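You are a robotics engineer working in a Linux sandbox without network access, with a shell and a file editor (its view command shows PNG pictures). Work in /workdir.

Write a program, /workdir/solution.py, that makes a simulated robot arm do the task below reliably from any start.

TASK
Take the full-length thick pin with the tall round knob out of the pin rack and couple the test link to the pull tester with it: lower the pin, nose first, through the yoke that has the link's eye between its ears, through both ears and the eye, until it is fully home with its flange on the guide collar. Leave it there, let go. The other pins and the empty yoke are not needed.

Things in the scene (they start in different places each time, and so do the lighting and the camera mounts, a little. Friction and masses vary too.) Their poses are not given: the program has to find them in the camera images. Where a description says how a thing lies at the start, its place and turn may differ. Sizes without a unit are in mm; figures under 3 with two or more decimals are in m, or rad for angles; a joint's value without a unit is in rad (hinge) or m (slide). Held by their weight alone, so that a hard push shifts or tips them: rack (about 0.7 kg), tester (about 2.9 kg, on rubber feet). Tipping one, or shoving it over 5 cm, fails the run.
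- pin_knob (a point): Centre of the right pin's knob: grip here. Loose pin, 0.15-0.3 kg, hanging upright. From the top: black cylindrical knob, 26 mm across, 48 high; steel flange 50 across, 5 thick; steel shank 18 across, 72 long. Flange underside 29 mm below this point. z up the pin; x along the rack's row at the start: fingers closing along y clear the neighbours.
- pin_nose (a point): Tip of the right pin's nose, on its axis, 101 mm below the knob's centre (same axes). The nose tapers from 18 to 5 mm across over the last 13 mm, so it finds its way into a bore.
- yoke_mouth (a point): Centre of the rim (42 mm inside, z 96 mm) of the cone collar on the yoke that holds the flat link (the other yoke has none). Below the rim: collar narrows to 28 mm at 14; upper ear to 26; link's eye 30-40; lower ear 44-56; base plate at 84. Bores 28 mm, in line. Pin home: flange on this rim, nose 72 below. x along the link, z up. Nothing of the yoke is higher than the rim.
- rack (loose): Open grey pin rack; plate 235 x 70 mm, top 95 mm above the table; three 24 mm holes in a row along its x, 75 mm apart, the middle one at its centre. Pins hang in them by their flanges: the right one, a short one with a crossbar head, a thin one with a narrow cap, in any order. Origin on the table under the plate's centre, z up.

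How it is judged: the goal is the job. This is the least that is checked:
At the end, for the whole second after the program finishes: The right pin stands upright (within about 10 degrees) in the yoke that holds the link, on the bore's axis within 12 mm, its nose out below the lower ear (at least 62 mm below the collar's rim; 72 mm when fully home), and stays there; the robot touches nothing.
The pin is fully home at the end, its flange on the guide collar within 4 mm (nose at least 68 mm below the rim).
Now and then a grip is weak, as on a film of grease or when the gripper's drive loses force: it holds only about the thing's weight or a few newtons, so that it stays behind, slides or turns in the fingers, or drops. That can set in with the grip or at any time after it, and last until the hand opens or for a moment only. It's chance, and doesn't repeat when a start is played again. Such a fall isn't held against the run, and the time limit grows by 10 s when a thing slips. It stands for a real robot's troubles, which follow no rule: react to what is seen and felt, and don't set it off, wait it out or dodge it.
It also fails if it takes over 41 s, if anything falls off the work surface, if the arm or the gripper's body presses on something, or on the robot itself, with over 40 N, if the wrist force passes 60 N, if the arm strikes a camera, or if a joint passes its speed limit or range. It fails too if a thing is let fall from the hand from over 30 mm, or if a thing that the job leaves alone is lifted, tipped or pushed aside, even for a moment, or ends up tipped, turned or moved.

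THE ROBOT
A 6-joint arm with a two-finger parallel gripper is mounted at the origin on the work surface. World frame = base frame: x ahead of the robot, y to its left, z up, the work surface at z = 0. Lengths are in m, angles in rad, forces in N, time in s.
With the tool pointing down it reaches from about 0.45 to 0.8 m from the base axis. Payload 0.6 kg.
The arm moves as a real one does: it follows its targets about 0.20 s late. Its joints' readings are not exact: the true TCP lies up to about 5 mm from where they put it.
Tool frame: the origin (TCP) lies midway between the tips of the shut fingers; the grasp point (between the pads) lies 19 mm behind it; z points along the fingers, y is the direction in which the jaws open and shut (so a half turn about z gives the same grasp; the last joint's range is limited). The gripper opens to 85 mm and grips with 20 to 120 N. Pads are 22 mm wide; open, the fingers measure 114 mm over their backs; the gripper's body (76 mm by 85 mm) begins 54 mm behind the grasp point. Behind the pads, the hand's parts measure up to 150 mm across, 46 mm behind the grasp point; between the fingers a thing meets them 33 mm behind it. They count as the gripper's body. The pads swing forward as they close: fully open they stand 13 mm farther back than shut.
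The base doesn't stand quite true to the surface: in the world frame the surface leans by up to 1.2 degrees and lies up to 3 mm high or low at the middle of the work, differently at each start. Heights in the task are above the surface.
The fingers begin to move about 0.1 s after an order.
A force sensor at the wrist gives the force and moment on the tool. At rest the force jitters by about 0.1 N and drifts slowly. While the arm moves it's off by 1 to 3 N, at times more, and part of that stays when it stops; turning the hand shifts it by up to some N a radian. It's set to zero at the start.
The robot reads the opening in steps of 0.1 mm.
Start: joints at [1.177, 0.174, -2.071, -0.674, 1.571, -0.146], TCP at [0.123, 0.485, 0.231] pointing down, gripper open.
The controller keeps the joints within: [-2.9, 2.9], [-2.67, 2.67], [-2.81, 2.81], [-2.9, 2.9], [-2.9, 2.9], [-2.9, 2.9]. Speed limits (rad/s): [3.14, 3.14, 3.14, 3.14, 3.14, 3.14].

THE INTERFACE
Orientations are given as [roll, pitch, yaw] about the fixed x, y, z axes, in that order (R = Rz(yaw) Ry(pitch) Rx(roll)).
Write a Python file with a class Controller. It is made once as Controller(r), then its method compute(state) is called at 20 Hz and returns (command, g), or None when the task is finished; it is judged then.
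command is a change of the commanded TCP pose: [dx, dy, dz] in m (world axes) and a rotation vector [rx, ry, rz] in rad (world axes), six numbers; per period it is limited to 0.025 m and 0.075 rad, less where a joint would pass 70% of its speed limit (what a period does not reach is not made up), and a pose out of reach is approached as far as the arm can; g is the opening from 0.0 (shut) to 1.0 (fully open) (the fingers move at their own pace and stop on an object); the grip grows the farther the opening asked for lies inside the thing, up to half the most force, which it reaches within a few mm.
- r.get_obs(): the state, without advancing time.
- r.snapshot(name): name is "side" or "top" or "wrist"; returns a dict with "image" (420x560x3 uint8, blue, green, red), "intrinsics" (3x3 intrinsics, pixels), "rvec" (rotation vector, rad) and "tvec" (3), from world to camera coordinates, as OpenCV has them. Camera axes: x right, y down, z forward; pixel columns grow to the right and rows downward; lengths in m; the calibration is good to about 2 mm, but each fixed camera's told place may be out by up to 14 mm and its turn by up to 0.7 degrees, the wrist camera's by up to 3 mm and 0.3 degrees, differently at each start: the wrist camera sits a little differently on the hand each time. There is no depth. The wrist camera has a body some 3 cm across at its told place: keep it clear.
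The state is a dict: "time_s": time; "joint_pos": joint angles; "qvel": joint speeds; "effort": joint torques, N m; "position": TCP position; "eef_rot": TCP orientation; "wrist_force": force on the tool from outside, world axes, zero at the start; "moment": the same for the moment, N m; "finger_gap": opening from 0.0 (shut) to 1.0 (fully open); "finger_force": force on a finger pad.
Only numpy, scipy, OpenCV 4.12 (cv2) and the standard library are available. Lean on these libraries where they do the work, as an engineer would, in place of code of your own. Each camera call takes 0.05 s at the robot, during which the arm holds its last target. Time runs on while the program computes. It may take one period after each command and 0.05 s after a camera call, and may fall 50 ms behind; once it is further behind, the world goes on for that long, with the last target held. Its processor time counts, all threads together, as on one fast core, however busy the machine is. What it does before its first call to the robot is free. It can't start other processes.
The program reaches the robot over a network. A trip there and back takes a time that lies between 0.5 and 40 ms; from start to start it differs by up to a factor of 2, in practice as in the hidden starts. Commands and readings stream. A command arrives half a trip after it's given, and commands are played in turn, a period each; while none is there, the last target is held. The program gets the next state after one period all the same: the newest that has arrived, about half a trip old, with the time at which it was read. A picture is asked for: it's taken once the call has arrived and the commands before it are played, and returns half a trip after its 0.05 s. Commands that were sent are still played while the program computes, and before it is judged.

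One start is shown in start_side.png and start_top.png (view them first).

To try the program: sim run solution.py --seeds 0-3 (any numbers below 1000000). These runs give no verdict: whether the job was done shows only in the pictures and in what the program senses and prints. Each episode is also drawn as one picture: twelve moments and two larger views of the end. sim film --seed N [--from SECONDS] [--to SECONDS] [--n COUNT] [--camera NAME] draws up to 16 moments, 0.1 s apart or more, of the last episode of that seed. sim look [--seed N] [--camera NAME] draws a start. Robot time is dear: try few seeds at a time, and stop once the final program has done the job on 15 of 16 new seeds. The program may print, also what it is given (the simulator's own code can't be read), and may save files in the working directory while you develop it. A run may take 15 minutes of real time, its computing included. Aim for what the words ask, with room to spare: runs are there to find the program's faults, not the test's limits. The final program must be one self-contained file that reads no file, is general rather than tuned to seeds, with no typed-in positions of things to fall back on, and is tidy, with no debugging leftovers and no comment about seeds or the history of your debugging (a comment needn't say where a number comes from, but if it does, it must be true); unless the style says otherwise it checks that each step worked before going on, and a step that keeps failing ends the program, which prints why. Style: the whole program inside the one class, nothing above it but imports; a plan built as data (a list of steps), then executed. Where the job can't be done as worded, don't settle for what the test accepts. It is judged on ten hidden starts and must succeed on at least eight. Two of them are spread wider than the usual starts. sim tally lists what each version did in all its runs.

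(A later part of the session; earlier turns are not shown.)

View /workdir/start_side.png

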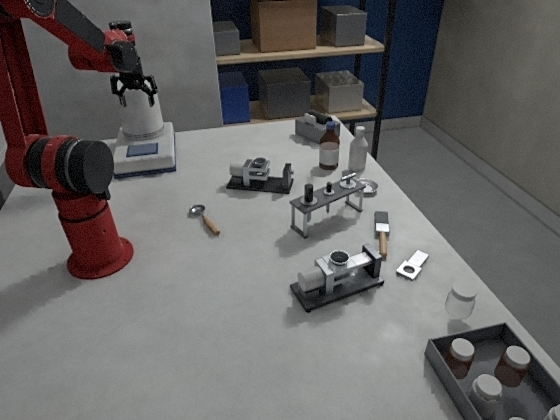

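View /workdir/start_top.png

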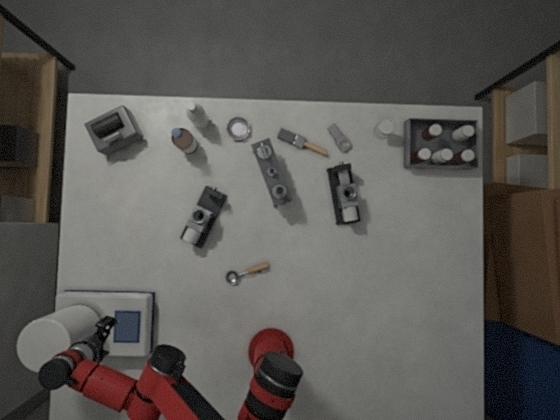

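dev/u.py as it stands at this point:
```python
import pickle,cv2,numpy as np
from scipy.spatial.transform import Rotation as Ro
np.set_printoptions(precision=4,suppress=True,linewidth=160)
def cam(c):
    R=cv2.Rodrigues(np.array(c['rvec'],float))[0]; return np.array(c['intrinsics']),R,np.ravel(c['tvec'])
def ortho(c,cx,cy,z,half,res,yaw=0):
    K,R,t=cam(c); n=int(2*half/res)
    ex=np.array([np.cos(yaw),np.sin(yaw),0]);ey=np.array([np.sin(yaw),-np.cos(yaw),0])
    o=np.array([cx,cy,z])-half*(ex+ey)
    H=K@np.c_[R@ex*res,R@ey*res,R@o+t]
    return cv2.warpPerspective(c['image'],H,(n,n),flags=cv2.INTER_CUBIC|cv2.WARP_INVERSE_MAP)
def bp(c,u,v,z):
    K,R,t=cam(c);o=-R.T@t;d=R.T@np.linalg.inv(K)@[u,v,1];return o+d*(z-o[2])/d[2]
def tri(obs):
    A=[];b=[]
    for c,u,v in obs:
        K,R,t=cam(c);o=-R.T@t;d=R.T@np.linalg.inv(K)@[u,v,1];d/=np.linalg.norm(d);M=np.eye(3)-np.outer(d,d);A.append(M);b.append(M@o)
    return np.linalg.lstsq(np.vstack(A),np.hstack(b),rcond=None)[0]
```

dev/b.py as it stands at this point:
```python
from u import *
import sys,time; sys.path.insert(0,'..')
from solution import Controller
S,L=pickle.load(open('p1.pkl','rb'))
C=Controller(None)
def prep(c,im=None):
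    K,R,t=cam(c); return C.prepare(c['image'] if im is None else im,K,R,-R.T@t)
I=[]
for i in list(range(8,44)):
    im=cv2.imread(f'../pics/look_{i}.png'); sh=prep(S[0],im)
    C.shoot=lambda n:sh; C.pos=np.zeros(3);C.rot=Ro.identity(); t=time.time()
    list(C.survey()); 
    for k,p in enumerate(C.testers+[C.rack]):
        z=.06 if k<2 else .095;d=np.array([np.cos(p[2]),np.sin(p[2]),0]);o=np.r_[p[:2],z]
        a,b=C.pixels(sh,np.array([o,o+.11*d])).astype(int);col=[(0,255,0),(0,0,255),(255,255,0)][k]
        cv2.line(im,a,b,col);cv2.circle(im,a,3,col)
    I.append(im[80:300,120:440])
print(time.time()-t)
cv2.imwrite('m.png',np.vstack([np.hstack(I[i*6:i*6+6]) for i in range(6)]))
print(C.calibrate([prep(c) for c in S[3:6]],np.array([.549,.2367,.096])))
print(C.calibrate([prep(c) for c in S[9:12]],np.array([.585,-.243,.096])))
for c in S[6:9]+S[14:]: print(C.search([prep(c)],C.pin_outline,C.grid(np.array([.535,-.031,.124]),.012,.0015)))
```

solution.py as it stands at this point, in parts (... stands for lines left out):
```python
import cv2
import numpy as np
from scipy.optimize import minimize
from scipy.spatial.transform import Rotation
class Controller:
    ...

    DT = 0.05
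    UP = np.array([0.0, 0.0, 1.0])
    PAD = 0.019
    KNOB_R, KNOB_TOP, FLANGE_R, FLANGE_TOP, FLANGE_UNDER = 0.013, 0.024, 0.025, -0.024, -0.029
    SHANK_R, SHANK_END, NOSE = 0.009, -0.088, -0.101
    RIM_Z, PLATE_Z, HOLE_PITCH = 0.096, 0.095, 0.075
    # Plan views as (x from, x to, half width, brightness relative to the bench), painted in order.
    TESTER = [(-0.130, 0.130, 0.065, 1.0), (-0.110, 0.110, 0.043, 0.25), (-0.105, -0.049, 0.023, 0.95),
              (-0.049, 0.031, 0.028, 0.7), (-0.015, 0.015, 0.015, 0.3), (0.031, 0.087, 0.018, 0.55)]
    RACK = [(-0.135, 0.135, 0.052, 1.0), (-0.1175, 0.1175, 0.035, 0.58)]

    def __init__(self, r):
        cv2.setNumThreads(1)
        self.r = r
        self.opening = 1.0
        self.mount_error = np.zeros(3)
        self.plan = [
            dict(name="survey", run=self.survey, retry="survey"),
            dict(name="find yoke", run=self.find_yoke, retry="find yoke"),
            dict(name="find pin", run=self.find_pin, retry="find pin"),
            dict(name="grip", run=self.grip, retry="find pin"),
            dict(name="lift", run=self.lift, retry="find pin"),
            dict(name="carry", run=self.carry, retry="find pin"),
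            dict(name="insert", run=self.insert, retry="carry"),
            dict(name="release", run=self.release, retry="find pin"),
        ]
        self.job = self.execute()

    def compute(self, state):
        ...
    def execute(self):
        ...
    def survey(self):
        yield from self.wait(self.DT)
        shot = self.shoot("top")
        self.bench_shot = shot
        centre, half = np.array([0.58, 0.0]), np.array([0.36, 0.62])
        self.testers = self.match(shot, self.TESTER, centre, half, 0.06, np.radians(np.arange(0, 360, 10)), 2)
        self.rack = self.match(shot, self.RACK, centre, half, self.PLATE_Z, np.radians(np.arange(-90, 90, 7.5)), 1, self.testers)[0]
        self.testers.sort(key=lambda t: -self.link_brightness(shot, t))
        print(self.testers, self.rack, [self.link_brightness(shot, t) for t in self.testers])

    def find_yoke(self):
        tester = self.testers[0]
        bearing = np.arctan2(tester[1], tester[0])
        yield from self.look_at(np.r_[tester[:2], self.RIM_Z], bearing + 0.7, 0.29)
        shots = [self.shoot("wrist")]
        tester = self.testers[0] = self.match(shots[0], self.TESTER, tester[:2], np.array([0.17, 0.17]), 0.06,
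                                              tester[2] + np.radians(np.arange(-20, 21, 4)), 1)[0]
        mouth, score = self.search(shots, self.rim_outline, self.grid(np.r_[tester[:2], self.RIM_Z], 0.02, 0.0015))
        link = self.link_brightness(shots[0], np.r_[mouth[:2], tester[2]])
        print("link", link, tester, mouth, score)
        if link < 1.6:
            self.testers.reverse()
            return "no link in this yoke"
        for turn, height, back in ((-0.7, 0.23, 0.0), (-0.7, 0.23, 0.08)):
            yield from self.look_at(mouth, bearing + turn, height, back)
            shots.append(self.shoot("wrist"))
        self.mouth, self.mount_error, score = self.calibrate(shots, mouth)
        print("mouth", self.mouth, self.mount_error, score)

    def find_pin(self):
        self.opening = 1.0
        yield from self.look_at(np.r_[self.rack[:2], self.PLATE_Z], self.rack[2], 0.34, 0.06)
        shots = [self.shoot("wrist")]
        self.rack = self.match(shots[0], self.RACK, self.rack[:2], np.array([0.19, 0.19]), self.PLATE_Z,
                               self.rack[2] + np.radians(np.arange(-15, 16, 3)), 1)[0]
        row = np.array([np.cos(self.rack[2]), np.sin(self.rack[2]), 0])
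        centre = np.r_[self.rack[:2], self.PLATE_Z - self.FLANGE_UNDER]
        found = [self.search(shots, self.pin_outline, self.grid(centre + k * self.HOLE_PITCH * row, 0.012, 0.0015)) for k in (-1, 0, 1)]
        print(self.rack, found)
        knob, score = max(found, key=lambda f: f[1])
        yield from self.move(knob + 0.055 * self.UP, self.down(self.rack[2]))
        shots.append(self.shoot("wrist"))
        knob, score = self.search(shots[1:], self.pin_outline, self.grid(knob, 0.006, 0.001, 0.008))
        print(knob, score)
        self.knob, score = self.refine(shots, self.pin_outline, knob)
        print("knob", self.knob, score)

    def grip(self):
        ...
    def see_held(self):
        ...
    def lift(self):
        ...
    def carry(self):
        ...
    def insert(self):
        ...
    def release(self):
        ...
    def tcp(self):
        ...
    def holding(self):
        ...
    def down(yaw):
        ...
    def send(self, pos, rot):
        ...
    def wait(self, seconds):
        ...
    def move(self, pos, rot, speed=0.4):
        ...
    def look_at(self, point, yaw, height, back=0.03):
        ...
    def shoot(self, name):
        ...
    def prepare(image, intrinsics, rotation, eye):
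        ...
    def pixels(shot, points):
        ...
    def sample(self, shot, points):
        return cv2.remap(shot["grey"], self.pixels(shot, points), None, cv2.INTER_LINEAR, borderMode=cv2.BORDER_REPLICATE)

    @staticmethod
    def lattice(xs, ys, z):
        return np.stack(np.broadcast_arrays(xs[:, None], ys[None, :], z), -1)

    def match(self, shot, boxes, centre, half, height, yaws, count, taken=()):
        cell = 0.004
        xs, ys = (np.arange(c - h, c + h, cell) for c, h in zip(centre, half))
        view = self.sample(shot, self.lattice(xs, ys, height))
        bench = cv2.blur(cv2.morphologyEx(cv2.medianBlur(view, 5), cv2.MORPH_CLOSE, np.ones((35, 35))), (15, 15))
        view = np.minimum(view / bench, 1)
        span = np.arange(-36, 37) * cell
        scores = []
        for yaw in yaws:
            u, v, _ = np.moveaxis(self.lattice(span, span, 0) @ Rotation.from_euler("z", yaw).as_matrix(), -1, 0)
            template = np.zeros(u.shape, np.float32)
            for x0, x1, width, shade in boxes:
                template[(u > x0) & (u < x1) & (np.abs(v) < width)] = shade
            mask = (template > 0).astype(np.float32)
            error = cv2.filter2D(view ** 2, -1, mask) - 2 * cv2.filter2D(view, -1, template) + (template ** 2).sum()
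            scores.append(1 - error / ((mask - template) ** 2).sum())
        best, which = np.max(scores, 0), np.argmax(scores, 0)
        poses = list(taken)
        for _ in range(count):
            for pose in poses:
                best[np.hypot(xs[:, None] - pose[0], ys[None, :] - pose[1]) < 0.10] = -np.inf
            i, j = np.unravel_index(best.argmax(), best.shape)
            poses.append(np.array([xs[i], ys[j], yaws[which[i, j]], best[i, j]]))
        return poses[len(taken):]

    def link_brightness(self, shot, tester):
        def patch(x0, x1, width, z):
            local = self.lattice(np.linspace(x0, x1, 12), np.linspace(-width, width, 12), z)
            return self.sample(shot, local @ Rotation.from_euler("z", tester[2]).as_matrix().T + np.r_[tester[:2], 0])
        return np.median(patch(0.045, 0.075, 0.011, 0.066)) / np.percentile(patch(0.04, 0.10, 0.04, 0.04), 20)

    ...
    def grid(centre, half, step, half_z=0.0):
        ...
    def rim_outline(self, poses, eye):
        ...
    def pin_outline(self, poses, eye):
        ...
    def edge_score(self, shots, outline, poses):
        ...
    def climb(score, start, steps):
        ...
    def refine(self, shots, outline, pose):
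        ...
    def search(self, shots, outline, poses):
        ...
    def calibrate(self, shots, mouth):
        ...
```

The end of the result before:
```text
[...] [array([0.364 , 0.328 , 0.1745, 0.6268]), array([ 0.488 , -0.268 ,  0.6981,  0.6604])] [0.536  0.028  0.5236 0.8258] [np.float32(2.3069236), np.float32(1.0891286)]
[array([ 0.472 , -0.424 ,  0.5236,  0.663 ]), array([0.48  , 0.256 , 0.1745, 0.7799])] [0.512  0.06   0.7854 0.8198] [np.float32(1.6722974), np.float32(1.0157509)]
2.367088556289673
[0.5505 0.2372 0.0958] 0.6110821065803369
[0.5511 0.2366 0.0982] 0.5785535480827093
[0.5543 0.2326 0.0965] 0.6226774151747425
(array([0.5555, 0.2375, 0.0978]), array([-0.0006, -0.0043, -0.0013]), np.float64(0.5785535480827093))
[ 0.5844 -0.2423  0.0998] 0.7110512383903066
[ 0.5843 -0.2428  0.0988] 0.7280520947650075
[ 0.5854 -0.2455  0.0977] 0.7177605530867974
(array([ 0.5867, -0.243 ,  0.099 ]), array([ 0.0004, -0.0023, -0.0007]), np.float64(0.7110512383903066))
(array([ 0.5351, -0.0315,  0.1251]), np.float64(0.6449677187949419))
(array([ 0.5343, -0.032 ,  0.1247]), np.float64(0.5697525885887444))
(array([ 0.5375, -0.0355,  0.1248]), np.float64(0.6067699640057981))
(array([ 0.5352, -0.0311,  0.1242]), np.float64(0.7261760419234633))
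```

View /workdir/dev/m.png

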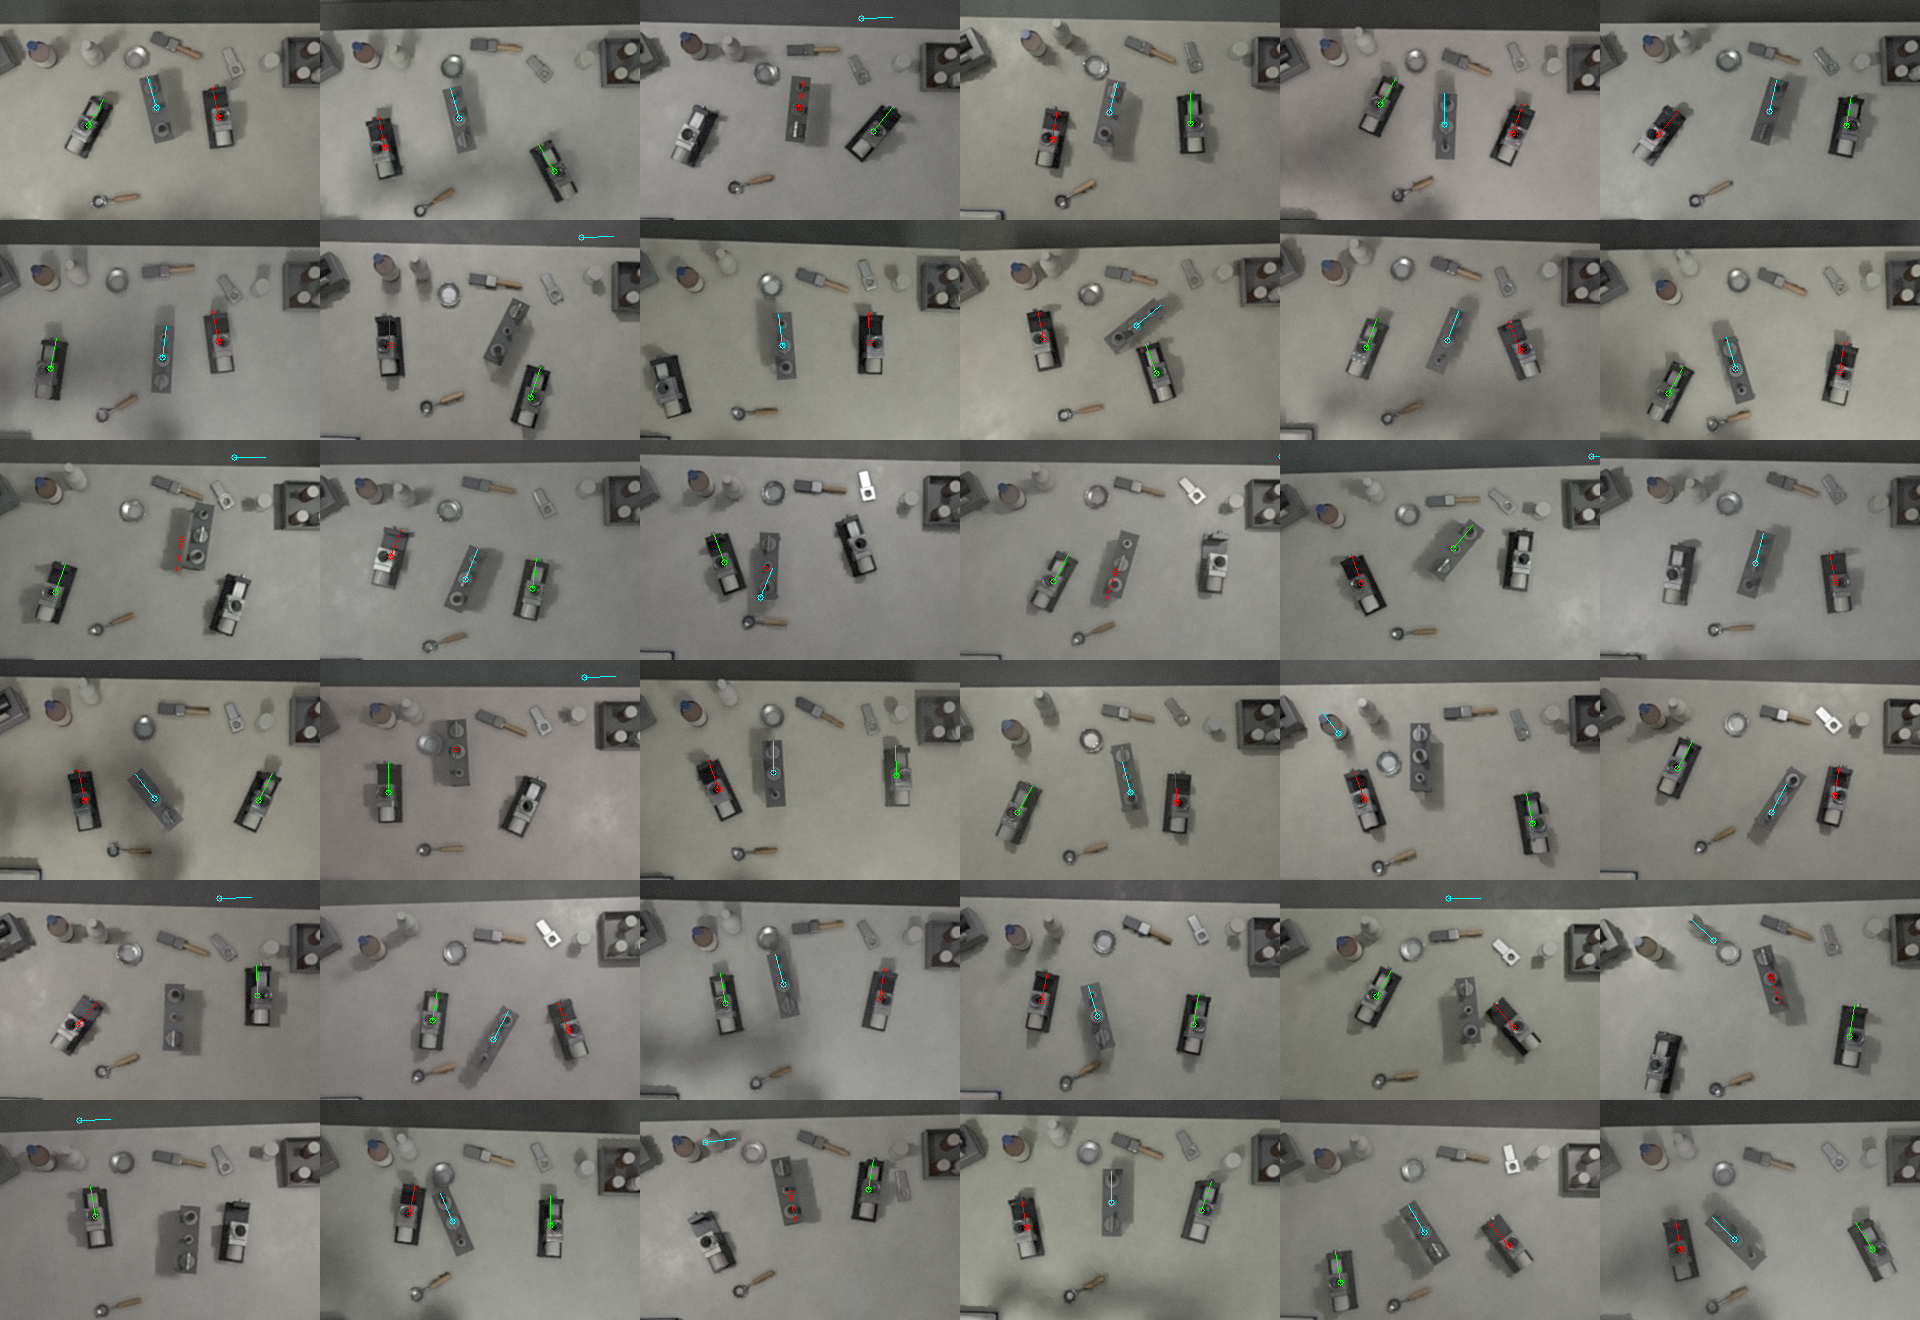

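```bash
cd /workdir; for s in $(seq 36 71); do sim look --seed $s --camera top; done >/dev/null
cat > dev/edit1.py <<'E'
import re
s=open('/workdir/solution.py').read()
a=s.index('    def match(');b=s.index('    def link_brightness')
s=s[:a]+'''    def match(self, shot, model, centre, half, yaws, count):
        """The best few poses (x, y, yaw, score) of a fixture: by correlation with its plan view, then by its edges."""
        cell = 0.005
        boxes = model["boxes"]
        xs, ys = (np.arange(-n, n + 1) * cell for n in (round(boxes[0][1] / cell), round(boxes[0][2] / cell)))
        template = np.zeros((len(xs), len(ys)), np.float32)
        for x0, x1, width, shade in boxes:
            template[np.ix_((xs > x0 - cell / 2) & (xs < x1 + cell / 2), np.abs(ys) < width + cell / 2)] = shade
        span = np.arange(-half - xs[-1], half + xs[-1], cell)
        plan = np.r_[centre, 0] + self.lattice(span, span, model["height"])
        view = self.sample(shot, plan)
        view = np.minimum(view, np.percentile(view, 90))
        peaks = []
        for yaw in yaws:
            turn = cv2.getRotationMatrix2D(((len(span) - 1) / 2,) * 2, np.degrees(yaw), 1)
            turned = cv2.warpAffine(view, turn, view.shape, flags=cv2.INTER_LINEAR | cv2.WARP_INVERSE_MAP, borderMode=cv2.BORDER_REPLICATE)
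            fit = cv2.matchTemplate(turned, template, cv2.TM_CCOEFF_NORMED)
            i, j = np.nonzero((fit == cv2.dilate(fit, np.ones((9, 9)))) & (fit > 0.3))
            at = np.c_[j + len(ys) // 2, i + len(xs) // 2, np.ones(len(i))] @ turn.T
            peaks.append(np.c_[centre + span[0] + cell * at[:, ::-1], np.full(len(i), yaw), fit[i, j]])
        peaks = np.vstack(peaks)
        radius = np.hypot(peaks[:, 0], peaks[:, 1])
        peaks = peaks[(radius > 0.33) & (radius < 0.82) & (np.abs(peaks[:, :2] - centre).max(1) < half)]
        peaks = peaks[np.argsort(-peaks[:, 3])]
        outline = lambda poses, eye: self.fixture_outline(model, poses)
        nudges = np.stack(np.meshgrid([-0.008, -0.004, 0, 0.004, 0.008], [-0.008, -0.004, 0, 0.004, 0.008], [-0.06, 0, 0.06]), -1).reshape(-1, 3)
        found = []
        while len(peaks) and len(found) < count:
            poses = peaks[0, :3] + nudges
            scores = self.edge_score([shot], outline, poses)
            found.append(np.r_[poses[scores.argmax()], scores.max() + peaks[0, 3], peaks[0,3]])
            peaks = peaks[(np.hypot(*(peaks[:, :2] - peaks[0, :2]).T) > 0.03) | (np.cos(peaks[:, 2] - peaks[0, 2]) < 0.9)]
        return sorted(found, key=lambda pose: -pose[3])

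    def fixture_outline(self, model, poses):
        points, tangents = [], []
        for x0, y0, x1, y1, z in model["edges"]:
            for side in (1, -1):
                start, end = np.array([[x0, side * y0, z], [x1, side * y1, z]])
                length = np.linalg.norm(end - start)
                line = np.linspace(start, end, int(length / 0.010) + 3)[1:-1]
                points.append(line)
                tangents.append(np.broadcast_to((end - start) / length, line.shape))
        turn = Rotation.from_rotvec(poses[:, 2:3] * self.UP).inv().as_matrix()
        points = np.vstack(points) @ turn + poses[:, None, :3] * [1, 1, 0]
        return points, np.vstack(tangents) @ turn, np.ones(points.shape[:2])

'''+s[b:]
a=s.index('    # Plan views');b=s.index('    def __init__')
s=s[:a]+'''    # Fixtures, symmetric about their x axis. Boxes paint the plan view at the given height, in order:
    # (x from, x to, half width, brightness relative to the bench). Edges: (x0, y0, x1, y1, z).
    TESTER = dict(
        height=0.05,
        boxes=[(-0.130, 0.130, 0.065, 1.0), (-0.108, 0.108, 0.042, 0.25), (-0.105, -0.049, 0.022, 0.95),
               (-0.049, 0.029, 0.027, 0.7), (-0.012, 0.012, 0.012, 0.3), (0.033, 0.085, 0.016, 0.55)],
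        edges=[(-0.110, 0.045, 0.110, 0.045, 0.012), (0.110, 0.0, 0.110, 0.045, 0.012), (-0.105, 0.025, -0.049, 0.025, 0.061),
               (-0.049, 0.030, 0.031, 0.030, 0.082), (0.031, 0.0, 0.031, 0.030, 0.082), (-0.049, 0.0, -0.049, 0.030, 0.086)])
    RACK = dict(
        height=0.095,
        boxes=[(-0.135, 0.135, 0.050, 1.0), (-0.115, 0.115, 0.032, 0.58)],
        edges=[(-0.1175, 0.035, 0.1175, 0.035, 0.095), (0.1175, 0.0, 0.1175, 0.035, 0.095), (-0.1175, 0.0, -0.1175, 0.035, 0.095)])

'''+s[b:]
a=s.index('        centre, half = np.array([0.58');b=s.index('        self.testers.sort')
s=s[:a]+'''        centre = np.array([0.55, 0.0])
        testers = self.match(shot, self.TESTER, centre, 0.55, np.radians(np.arange(0, 360, 12)), 14)
        racks = self.match(shot, self.RACK, centre, 0.4, np.radians(np.arange(-90, 90, 10)), 14)
        layouts = [(a, b, c) for i, a in enumerate(testers) for b in testers[:i] for c in racks
                   if min(np.hypot(*(p - q)[:2]) for p, q in ((a, b), (a, c), (b, c))) > 0.10]
        *self.testers, self.rack = max(layouts, key=lambda layout: sum(pose[3] for pose in layout))
'''+s[b:]
s=s.replace('''self.match(shots[0], self.TESTER, tester[:2], np.array([0.17, 0.17]), 0.06,
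                                              tester[2] + np.radians(np.arange(-20, 21, 4)), 1)[0]''','''self.match(shots[0], self.TESTER, tester[:2], 0.05, tester[2] + np.radians(np.arange(-15, 16, 5)), 3)[0]''')
s=s.replace('''self.match(shots[0], self.RACK, self.rack[:2], np.array([0.19, 0.19]), self.PLATE_Z,
                               self.rack[2] + np.radians(np.arange(-15, 16, 3)), 1)[0]''','''self.match(shots[0], self.RACK, self.rack[:2], 0.06, self.rack[2] + np.radians(np.arange(-15, 16, 3)), 3)[0]''')
open('/workdir/solution.py','w').write(s)
E
python3 dev/edit1.py
cat > dev/b.py <<'E'
from u import *
import sys,time; sys.path.insert(0,'..')
from solution import Controller
S,L=pickle.load(open('p1.pkl','rb'))
C=Controller(None)
def prep(c,im=None):
    K,R,t=cam(c); return C.prepare(c['image'] if im is None else im,K,R,-R.T@t)
I=[]
for i in list(range(8,80)):
    im=cv2.imread(f'../pics/look_{i}.png'); sh=prep(S[0],im)
    C.shoot=lambda n:sh; C.pos=np.zeros(3);C.rot=Ro.identity(); t=time.time()
    list(C.survey()); 
    for k,p in enumerate(C.testers+[C.rack]):
        z=.06 if k<2 else .095;d=np.array([np.cos(p[2]),np.sin(p[2]),0]);o=np.r_[p[:2],z]
        a,b=C.pixels(sh,np.array([o,o+.11*d])).astype(int);col=[(0,255,0),(0,0,255),(255,255,0)][k]
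        cv2.line(im,a,b,col);cv2.circle(im,a,3,col)
    I.append(im[105:285,150:410])
print(time.time()-t)
cv2.imwrite('m.png',np.vstack([np.hstack(I[i*8:i*8+8]) for i in range(9)]))
E
cd dev; python3 b.py | sed 's/array//g;s/np.float32//g'
```

View /workdir/dev/m.png

```text
[([0.5685, 0.2373, 5.7149, 1.0776, 0.5437]), ([ 0.5935, -0.2404,  0.1494,  1.3223,  0.6709])] [ 0.6179 -0.0129  0.2345  1.4834  0.7155] [(5.136199), (1.1591768)]
[([ 0.3986, -0.2962,  0.4189,  1.3271,  0.6633]), ([0.4867, 0.3274, 0.2694, 1.2684, 0.6595])] [0.5828 0.0458 0.2345 1.5107 0.7359] [(3.2335207), (1.3113234)]
[([0.5357, 0.3567, 5.7149, 0.767 , 0.411 ]), ([ 0.5361, -0.2955,  5.5054,  1.3097,  0.6789])] [ 0.6176 -0.0185 -0.1145  1.5681  0.7327] [(5.0730243), (1.2475821)]
[([ 0.565 , -0.289 ,  0.06  ,  1.2334,  0.6421]), ([0.5239, 0.2255, 6.0737, 1.3128, 0.6195])] [ 0.6062  0.0096 -0.2345  1.2333  0.5892] [(3.662703), (1.5086344)]
[([0.6408, 0.1966, 5.8043, 1.2987, 0.6695]), ([ 0.5283, -0.2926,  5.8643,  1.432 ,  0.7519])] [ 0.556  -0.045  -0.06    1.5199  0.7753] [(3.5144157), (1.152239)]
[([ 0.5561, -0.344 ,  6.0737,  1.2535,  0.6895]), ([0.5328, 0.3468, 5.7149, 1.2448, 0.6289])] [ 0.6092 -0.0595 -0.3491  1.5472  0.7726] [(4.26338), (1.495155)]
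[([0.4773, 0.374 , 6.1337, 1.0921, 0.628 ]), ([ 0.57  , -0.2445,  0.1494,  1.3224,  0.6601])] [ 0.511  -0.035  -0.06    1.5598  0.7524] [(2.7396522), (1.0205101)]
[([ 0.3744, -0.2074,  6.0137,  1.2899,  0.6678]), ([0.569 , 0.308 , 0.06  , 1.3879, 0.7017])] [ 0.6083 -0.119  -0.4636  1.4498  0.7002] [(3.6070774), (1.0540752)]
[([0.4255, 0.4473, 0.2694, 1.0132, 0.5237]), ([ 0.562 , -0.288 , -0.06  ,  1.4105,  0.6818])] [0.56   0.03   0.06   1.3248 0.663 ] [(3.963618), (1.5089415)]
[([ 0.4641, -0.1605,  0.2694,  1.3142,  0.6202]), ([0.5886, 0.257 , 0.2094, 1.3725, 0.6585])] [ 0.6294 -0.0806 -0.9327  1.262   0.7034] [(3.6737623), (1.2390227)]
[([0.5621, 0.2444, 5.9243, 1.3461, 0.7096]), ([ 0.5454, -0.3185,  0.3589,  1.281 ,  0.6785])] [ 0.5767 -0.0529 -0.4636  1.2233  0.6923] [(2.3570917), (1.1265938)]
[([0.4002, 0.303 , 5.8043, 1.2238, 0.6711]), ([ 0.4544, -0.3213,  6.0137,  1.3717,  0.6885])] [0.4753 0.0565 0.2891 1.5756 0.789 ] [(3.0068815), (1.2905362)]
[([0.4718, 0.3572, 5.9243, 1.174 , 0.6323]), ([ 0.4148, -0.2549,  2.4533,  0.67  ,  0.4741])] [ 0.6582 -0.1667 -0.1745  1.3255  0.5951] [(1.1842662), (0.8923815)]
[([ 0.4714, -0.2135,  6.0137,  1.3026,  0.6705]), ([0.5973, 0.305 , 6.0737, 1.0715, 0.5057])] [ 0.5125  0.0261 -0.4091  1.3099  0.6108] [(2.620643), (1.1470647)]
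[([ 0.6361, -0.2346,  0.3589,  1.072 ,  0.5041]), ([0.5779, 0.2499, 0.2694, 1.2445, 0.6498])] [ 0.56    0.085  -0.06    1.356   0.6767] [(5.3641567), (1.1785692)]
[([0.5093, 0.2201, 5.8043, 1.2126, 0.6168]), ([ 0.554 , -0.363 , -0.06  ,  0.8291,  0.4735])] [ 0.5667 -0.0306 -0.2891  1.2635  0.5732] [(2.4558232), (1.7077583)]
[([ 0.5821, -0.3169,  6.1337,  1.1074,  0.4813]), ([0.4979, 0.2576, 0.4189, 1.4241, 0.7476])] [ 0.6149 -0.0826 -0.6981  1.2494  0.6265] [(5.5927515), (1.0877185)]
[([0.5329, 0.2753, 6.1337, 1.1351, 0.5399]), ([ 0.4952, -0.3053,  0.1494,  1.2183,  0.6759])] [ 0.5638 -0.0125 -0.2891  1.5471  0.773 ] [(3.084745), (1.0711004)]
[([ 0.4969, -0.3829,  5.8043,  1.3796,  0.7028]), ([0.509 , 0.2532, 0.2094, 1.4164, 0.7034])] [ 0.511  -0.0076  0.6381  1.3526  0.6751] [(3.5167012), (1.1135218)]
[([ 0.4892, -0.1895,  5.8043,  1.1855,  0.5371]), ([0.54  , 0.308 , 0.    , 1.3063, 0.6965])] [0.675  0.05   0.06   1.3435 0.6341] [(4.3511734), (1.0717957)]
[([ 0.595 , -0.383 ,  0.    ,  1.057 ,  0.6308]), ([0.5482, 0.2708, 0.4189, 1.4217, 0.7667])] [0.601  0.065  0.06   1.5158 0.7029] [(2.0195684), (1.0541639)]
[([0.4723, 0.35  , 5.8643, 1.2332, 0.6369]), ([ 0.498 , -0.238 , -0.06  ,  1.4044,  0.7045])] [ 0.5877 -0.0494  0.1745  1.4995  0.7459] [(2.324988), (1.0623614)]
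[([ 0.4203, -0.3621,  0.1494,  1.2894,  0.6802]), ([0.5172, 0.2512, 0.2694, 1.3091, 0.6327])] [0.664  0.04   0.     1.1141 0.4937] [(3.138773), (1.0165128)]
[([0.6361, 0.2748, 5.8643, 1.2564, 0.6374]), ([ 0.5226, -0.2974,  6.0137,  1.3319,  0.6732])] [ 0.4619 -0.0617 -0.5836  1.4165  0.7491] [(3.6314087), (0.9586529)]
[([ 0.595 , -0.388 , -0.06  ,  1.1137,  0.5973]), ([0.4968, 0.2803, 5.6549, 1.0686, 0.5191])] [ 0.52   -0.075  -0.06    1.2616  0.6002] [(3.8862045), (1.2242817)]
[([0.5101, 0.146 , 6.1337, 1.1968, 0.6141]), ([ 0.4742, -0.3504,  0.3589,  1.2547,  0.6165])] [ 0.4455 -0.0752 -0.5236  1.4098  0.7758] [(2.4304361), (1.2164727)]
[([0.575 , 0.249 , 0.2094, 1.3281, 0.667 ]), ([ 0.577 , -0.3218,  6.0737,  1.4196,  0.7424])] [0.6306 0.0299 0.2345 1.4447 0.7778] [(2.8379772), (0.9817234)]
[([ 0.4931, -0.2971,  6.0737,  1.4681,  0.7443]), ([0.587 , 0.2621, 6.0737, 1.4212, 0.7244])] [0.5234 0.052  0.2345 1.2109 0.6121] [(3.09297), (1.0383073)]
[([0.6016, 0.2063, 5.8043, 1.1916, 0.5659]), ([ 0.482 , -0.2896,  0.7778,  1.1131,  0.5557])] [ 0.5408 -0.123   0.1145  1.0735  0.5481] [(3.5570455), (1.1546656)]
[([0.3633, 0.3343, 6.0737, 1.0842, 0.4847]), ([ 0.4463, -0.3545,  6.0737,  1.3625,  0.6934])] [ 0.6497 -0.0636  0.2891  1.4284  0.6566] [(4.523107), (1.1531965)]
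[([0.598 , 0.209 , 0.1494, 1.1395, 0.5595]), ([ 0.539 , -0.298 , -0.06  ,  1.0479,  0.5177])] [ 0.51   -0.124  -0.06    1.2193  0.5691] [(2.8084195), (1.6936115)]
[([ 0.551 , -0.288 , -0.06  ,  1.3496,  0.6735]), ([0.6091, 0.2312, 6.1337, 1.3582, 0.6979])] [0.5725 0.0678 0.4091 1.5307 0.7507] [(4.4586825), (1.013919)]
[([ 0.6873, -0.2799,  6.1337,  1.3118,  0.7155]), ([0.51  , 0.2926, 0.4789, 1.0159, 0.5291])] [0.6833 0.0189 0.2345 1.4437 0.7134] [(4.3704762), (1.9073712)]
[([ 0.6073, -0.325 ,  6.0137,  1.193 ,  0.6183]), ([0.5573, 0.3185, 0.2094, 1.2674, 0.6587])] [0.64   0.     0.     1.2893 0.6599] [(2.8974645), (1.196362)]
[([0.363 , 0.3337, 0.1494, 1.0644, 0.5201]), ([ 0.4949, -0.2732,  0.6283,  1.2698,  0.6098])] [0.5374 0.0269 0.5836 1.5141 0.7497] [(2.3416173), (1.1017773)]
[([ 0.4754, -0.4357,  0.4789,  1.1939,  0.6526]), ([0.4786, 0.2654, 0.2094, 1.4105, 0.7673])] [0.5135 0.062  0.8127 1.3112 0.664 ] [(2.1195495), (1.0427008)]
[([0.4275, 0.2187, 6.1337, 1.2619, 0.6758]), ([ 0.5523, -0.25  ,  0.6283,  1.4517,  0.7017])] [ 0.639  -0.046  -0.06    1.2941  0.6404] [(2.5900123), (1.1901789)]
[([ 0.3807, -0.2439,  0.2094,  1.3124,  0.6556]), ([0.5606, 0.2562, 5.5054, 1.3312, 0.6631])] [ 0.535   0.07   -0.06    1.3267  0.6582] [(3.7967582), (1.3759538)]
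[([0.564 , 0.214 , 0.06  , 1.1247, 0.5749]), ([ 0.5777, -0.356 ,  6.1337,  1.2554,  0.6044])] [ 0.6604 -0.073   0.5236  1.5905  0.7669] [(2.7489638), (1.0885952)]
[([ 0.5535, -0.1586,  6.0737,  1.2777,  0.591 ]), ([0.5498, 0.2742, 6.1337, 1.2002, 0.6316])] [ 0.5231  0.0994 -0.5236  1.3964  0.6759] [(4.0210853), (1.1883459)]
[([ 0.5724, -0.2885,  5.8043,  1.198 ,  0.6366]), ([0.5433, 0.3105, 6.1337, 1.016 , 0.5541])] [ 0.5188 -0.1178 -0.2345  1.3864  0.7005] [(2.9539835), (1.2556103)]
[([0.5478, 0.3918, 0.2694, 1.0786, 0.542 ]), ([ 0.554 , -0.2988,  0.1494,  1.4687,  0.7154])] [ 0.6109  0.143  -0.1745  1.0342  0.6313] [(3.620394), (1.017138)]
[([0.5028, 0.2961, 0.1494, 1.0725, 0.5035]), ([ 0.5026, -0.2627,  0.4189,  1.3755,  0.6232])] [ 0.5478 -0.0152 -0.1745  1.4508  0.7301] [(2.7178497), (1.213007)]
[([0.5268, 0.2592, 0.2694, 1.2104, 0.5639]), ([ 0.5432, -0.3566,  6.0137,  1.3104,  0.6942])] [ 0.5589  0.0492 -0.5236  1.3695  0.757 ] [(6.3782578), (1.1181787)]
[([0.4253, 0.3296, 0.4789, 0.9757, 0.4832]), ([ 0.4664, -0.3088,  5.8043,  1.3289,  0.6891])] [0.4773 0.0861 0.7581 1.0171 0.6552] [(6.9579), (1.1410389)]
[([0.4333, 0.2768, 0.2694, 1.1886, 0.5486]), ([ 0.555 , -0.313 ,  0.06  ,  1.3265,  0.6815])] [0.5956 0.0985 0.2345 1.057  0.542 ] [(5.3787365), (1.0959544)]
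[([0.5258, 0.2641, 0.1494, 1.2714, 0.5931]), ([ 0.5941, -0.2935,  0.4189,  1.2751,  0.6506])] [0.6434 0.1401 0.4091 1.3324 0.7072] [(3.8239944), (1.0811052)]
[([0.453 , 0.3272, 5.9243, 1.0936, 0.5146]), ([ 0.5911, -0.3474,  0.4189,  1.3191,  0.6554])] [0.5779 0.086  0.5836 1.0691 0.646 ] [(5.4965467), (1.1423874)]
[([ 0.5468, -0.3145,  6.0137,  1.3779,  0.7228]), ([0.5103, 0.1605, 3.7099, 0.6491, 0.48  ])] [0.6383 0.0332 0.4091 1.2421 0.6138] [(1.1283001), (0.79496676)]
[([0.5125, 0.3022, 0.1494, 0.9704, 0.4566]), ([ 0.5164, -0.3149,  0.4189,  1.4628,  0.7667])] [0.5903 0.0261 0.1745 1.3351 0.7044] [(3.788166), (1.0143497)]
[([0.4933, 0.3449, 0.4789, 1.1466, 0.6402]), ([ 0.5081, -0.3179,  0.1494,  1.1941,  0.5716])] [ 0.6034  0.0933 -0.4636  1.4836  0.6561] [(3.6383898), (1.3775399)]
[([ 0.561 , -0.2675,  6.0137,  1.1926,  0.6001]), ([0.58  , 0.233 , 0.06  , 1.3909, 0.6736])] [ 0.5308 -0.0282 -0.8127  1.244   0.7059] [(3.1683202), (1.1449301)]
[([ 0.5679, -0.2373,  5.8043,  1.1719,  0.548 ]), ([0.5464, 0.2911, 5.9243, 1.3367, 0.7352])] [ 0.5594  0.0362 -0.4636  1.5482  0.7077] [(4.8912177), (1.1037986)]
[([ 0.4966, -0.3606,  0.4789,  0.9028,  0.4188]), ([0.4862, 0.3403, 0.4789, 1.1801, 0.6433])] [0.6529 0.0146 0.1745 1.3618 0.6754] [(5.4642763), (1.1862332)]
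[([ 0.426 , -0.339 ,  0.06  ,  1.2211,  0.5949]), ([0.5401, 0.3219, 5.6549, 1.2719, 0.6726])] [0.526  0.     0.06   1.4937 0.7333] [(2.2065961), (1.0402824)]
[([ 0.5626, -0.3843,  6.0137,  1.177 ,  0.6094]), ([0.5715, 0.2852, 0.2094, 1.3781, 0.6855])] [ 0.6054 -0.0807 -0.2891  1.2906  0.6773] [(2.8842566), (1.2544891)]
[([0.5268, 0.2552, 0.2094, 1.2422, 0.6378]), ([ 0.5475, -0.3351,  6.0137,  1.3187,  0.6582])] [ 0.4586 -0.0296  0.5836  1.259   0.5857] [(4.216085), (0.94398296)]
[([0.5851, 0.1943, 6.1337, 1.3704, 0.6661]), ([ 0.5087, -0.3689,  0.1494,  1.3224,  0.703 ])] [ 0.5542 -0.1304  0.4091  1.4296  0.669 ] [(4.9221654), (1.1448715)]
[([ 0.4344, -0.3485,  6.0137,  1.2384,  0.6144]), ([0.5264, 0.2843, 6.0737, 1.3699, 0.6798])] [0.6944 0.0489 0.6981 1.4594 0.7398] [(2.398689), (1.020277)]
[([ 0.4862, -0.2107,  6.1337,  1.2752,  0.6585]), ([0.5277, 0.3348, 0.3589, 1.3441, 0.6646])] [ 0.5684  0.1118 -0.4636  1.3256  0.6746] [(3.3571422), (0.9961295)]
[([ 0.575 , -0.3915,  0.4789,  0.9294,  0.4973]), ([0.5065, 0.2556, 0.3589, 1.288 , 0.7125])] [ 0.4991  0.0583 -0.2345  1.1857  0.613 ] [(3.659925), (1.0326033)]
[([ 0.4112, -0.2484,  0.2094,  1.5475,  0.7794]), ([0.5493, 0.3458, 0.2694, 1.3203, 0.6737])] [ 0.4529  0.0102 -0.1745  1.0244  0.6268] [(3.273249), (1.0681514)]
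[([ 0.4581, -0.3331,  6.0737,  1.3086,  0.6678]), ([0.5369, 0.3428, 0.3589, 1.3541, 0.6871])] [ 0.6399  0.0751 -0.1145  1.4372  0.7509] [(3.631376), (1.1373657)]
[([ 0.604 , -0.303 ,  0.    ,  1.243 ,  0.6705]), ([0.5443, 0.3307, 5.9243, 1.1055, 0.5784])] [ 0.6625 -0.0083 -0.5236  1.6131  0.8032] [(2.2637603), (1.2036438)]
[([ 0.4684, -0.2998,  6.1337,  1.1253,  0.5627]), ([0.5707, 0.2745, 0.2694, 1.3738, 0.6627])] [ 0.5536 -0.0975 -0.1745  1.3636  0.6812] [(3.099146), (1.2927483)]
[([0.4978, 0.2752, 5.6549, 1.2805, 0.6625]), ([0.6031, 0.1969, 2.4533, 0.7833, 0.5288])] [0.5981 0.0889 0.6381 1.357  0.6496] [(1.0453438), (0.98458153)]
[([ 0.5882, -0.21  ,  0.1494,  1.247 ,  0.6202]), ([0.575 , 0.258 , 0.06  , 1.426 , 0.6929])] [ 0.6948  0.0331 -0.2891  1.4239  0.7421] [(3.0536387), (1.0180964)]
[([ 0.4131, -0.3287,  6.0737,  1.2043,  0.6232]), ([0.5538, 0.2879, 6.1337, 1.3074, 0.6302])] [0.6439 0.0156 0.5236 1.4081 0.7067] [(3.0996227), (1.4903871)]
[([0.628 , 0.2359, 0.1494, 1.1191, 0.5206]), ([ 0.5552, -0.3232,  0.1494,  1.2249,  0.5727])] [ 0.5308 -0.0553  0.4091  1.1518  0.5202] [(2.8415678), (1.2149036)]
[([0.5568, 0.2105, 0.2094, 1.1435, 0.5993]), ([ 0.559 , -0.268 , -0.06  ,  1.0101,  0.5364])] [0.6054 0.0062 0.6381 1.3908 0.7132] [(2.5032656), (1.2543298)]
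[([0.5142, 0.221 , 0.4789, 1.3095, 0.7165]), ([ 0.5667, -0.2932,  6.0137,  1.0708,  0.5631])] [ 0.5058 -0.1094 -0.1145  1.1477  0.5322] [(2.4563448), (1.2930957)]
[([ 0.5348, -0.3281,  6.0137,  1.1197,  0.6578]), ([ 0.7836, -0.0529,  1.1966,  0.6558,  0.4152])] [ 0.5513 -0.0779 -0.1145  1.2766  0.644 ] [(1.0865586), (1.0094942)]
0.259293794631958
```

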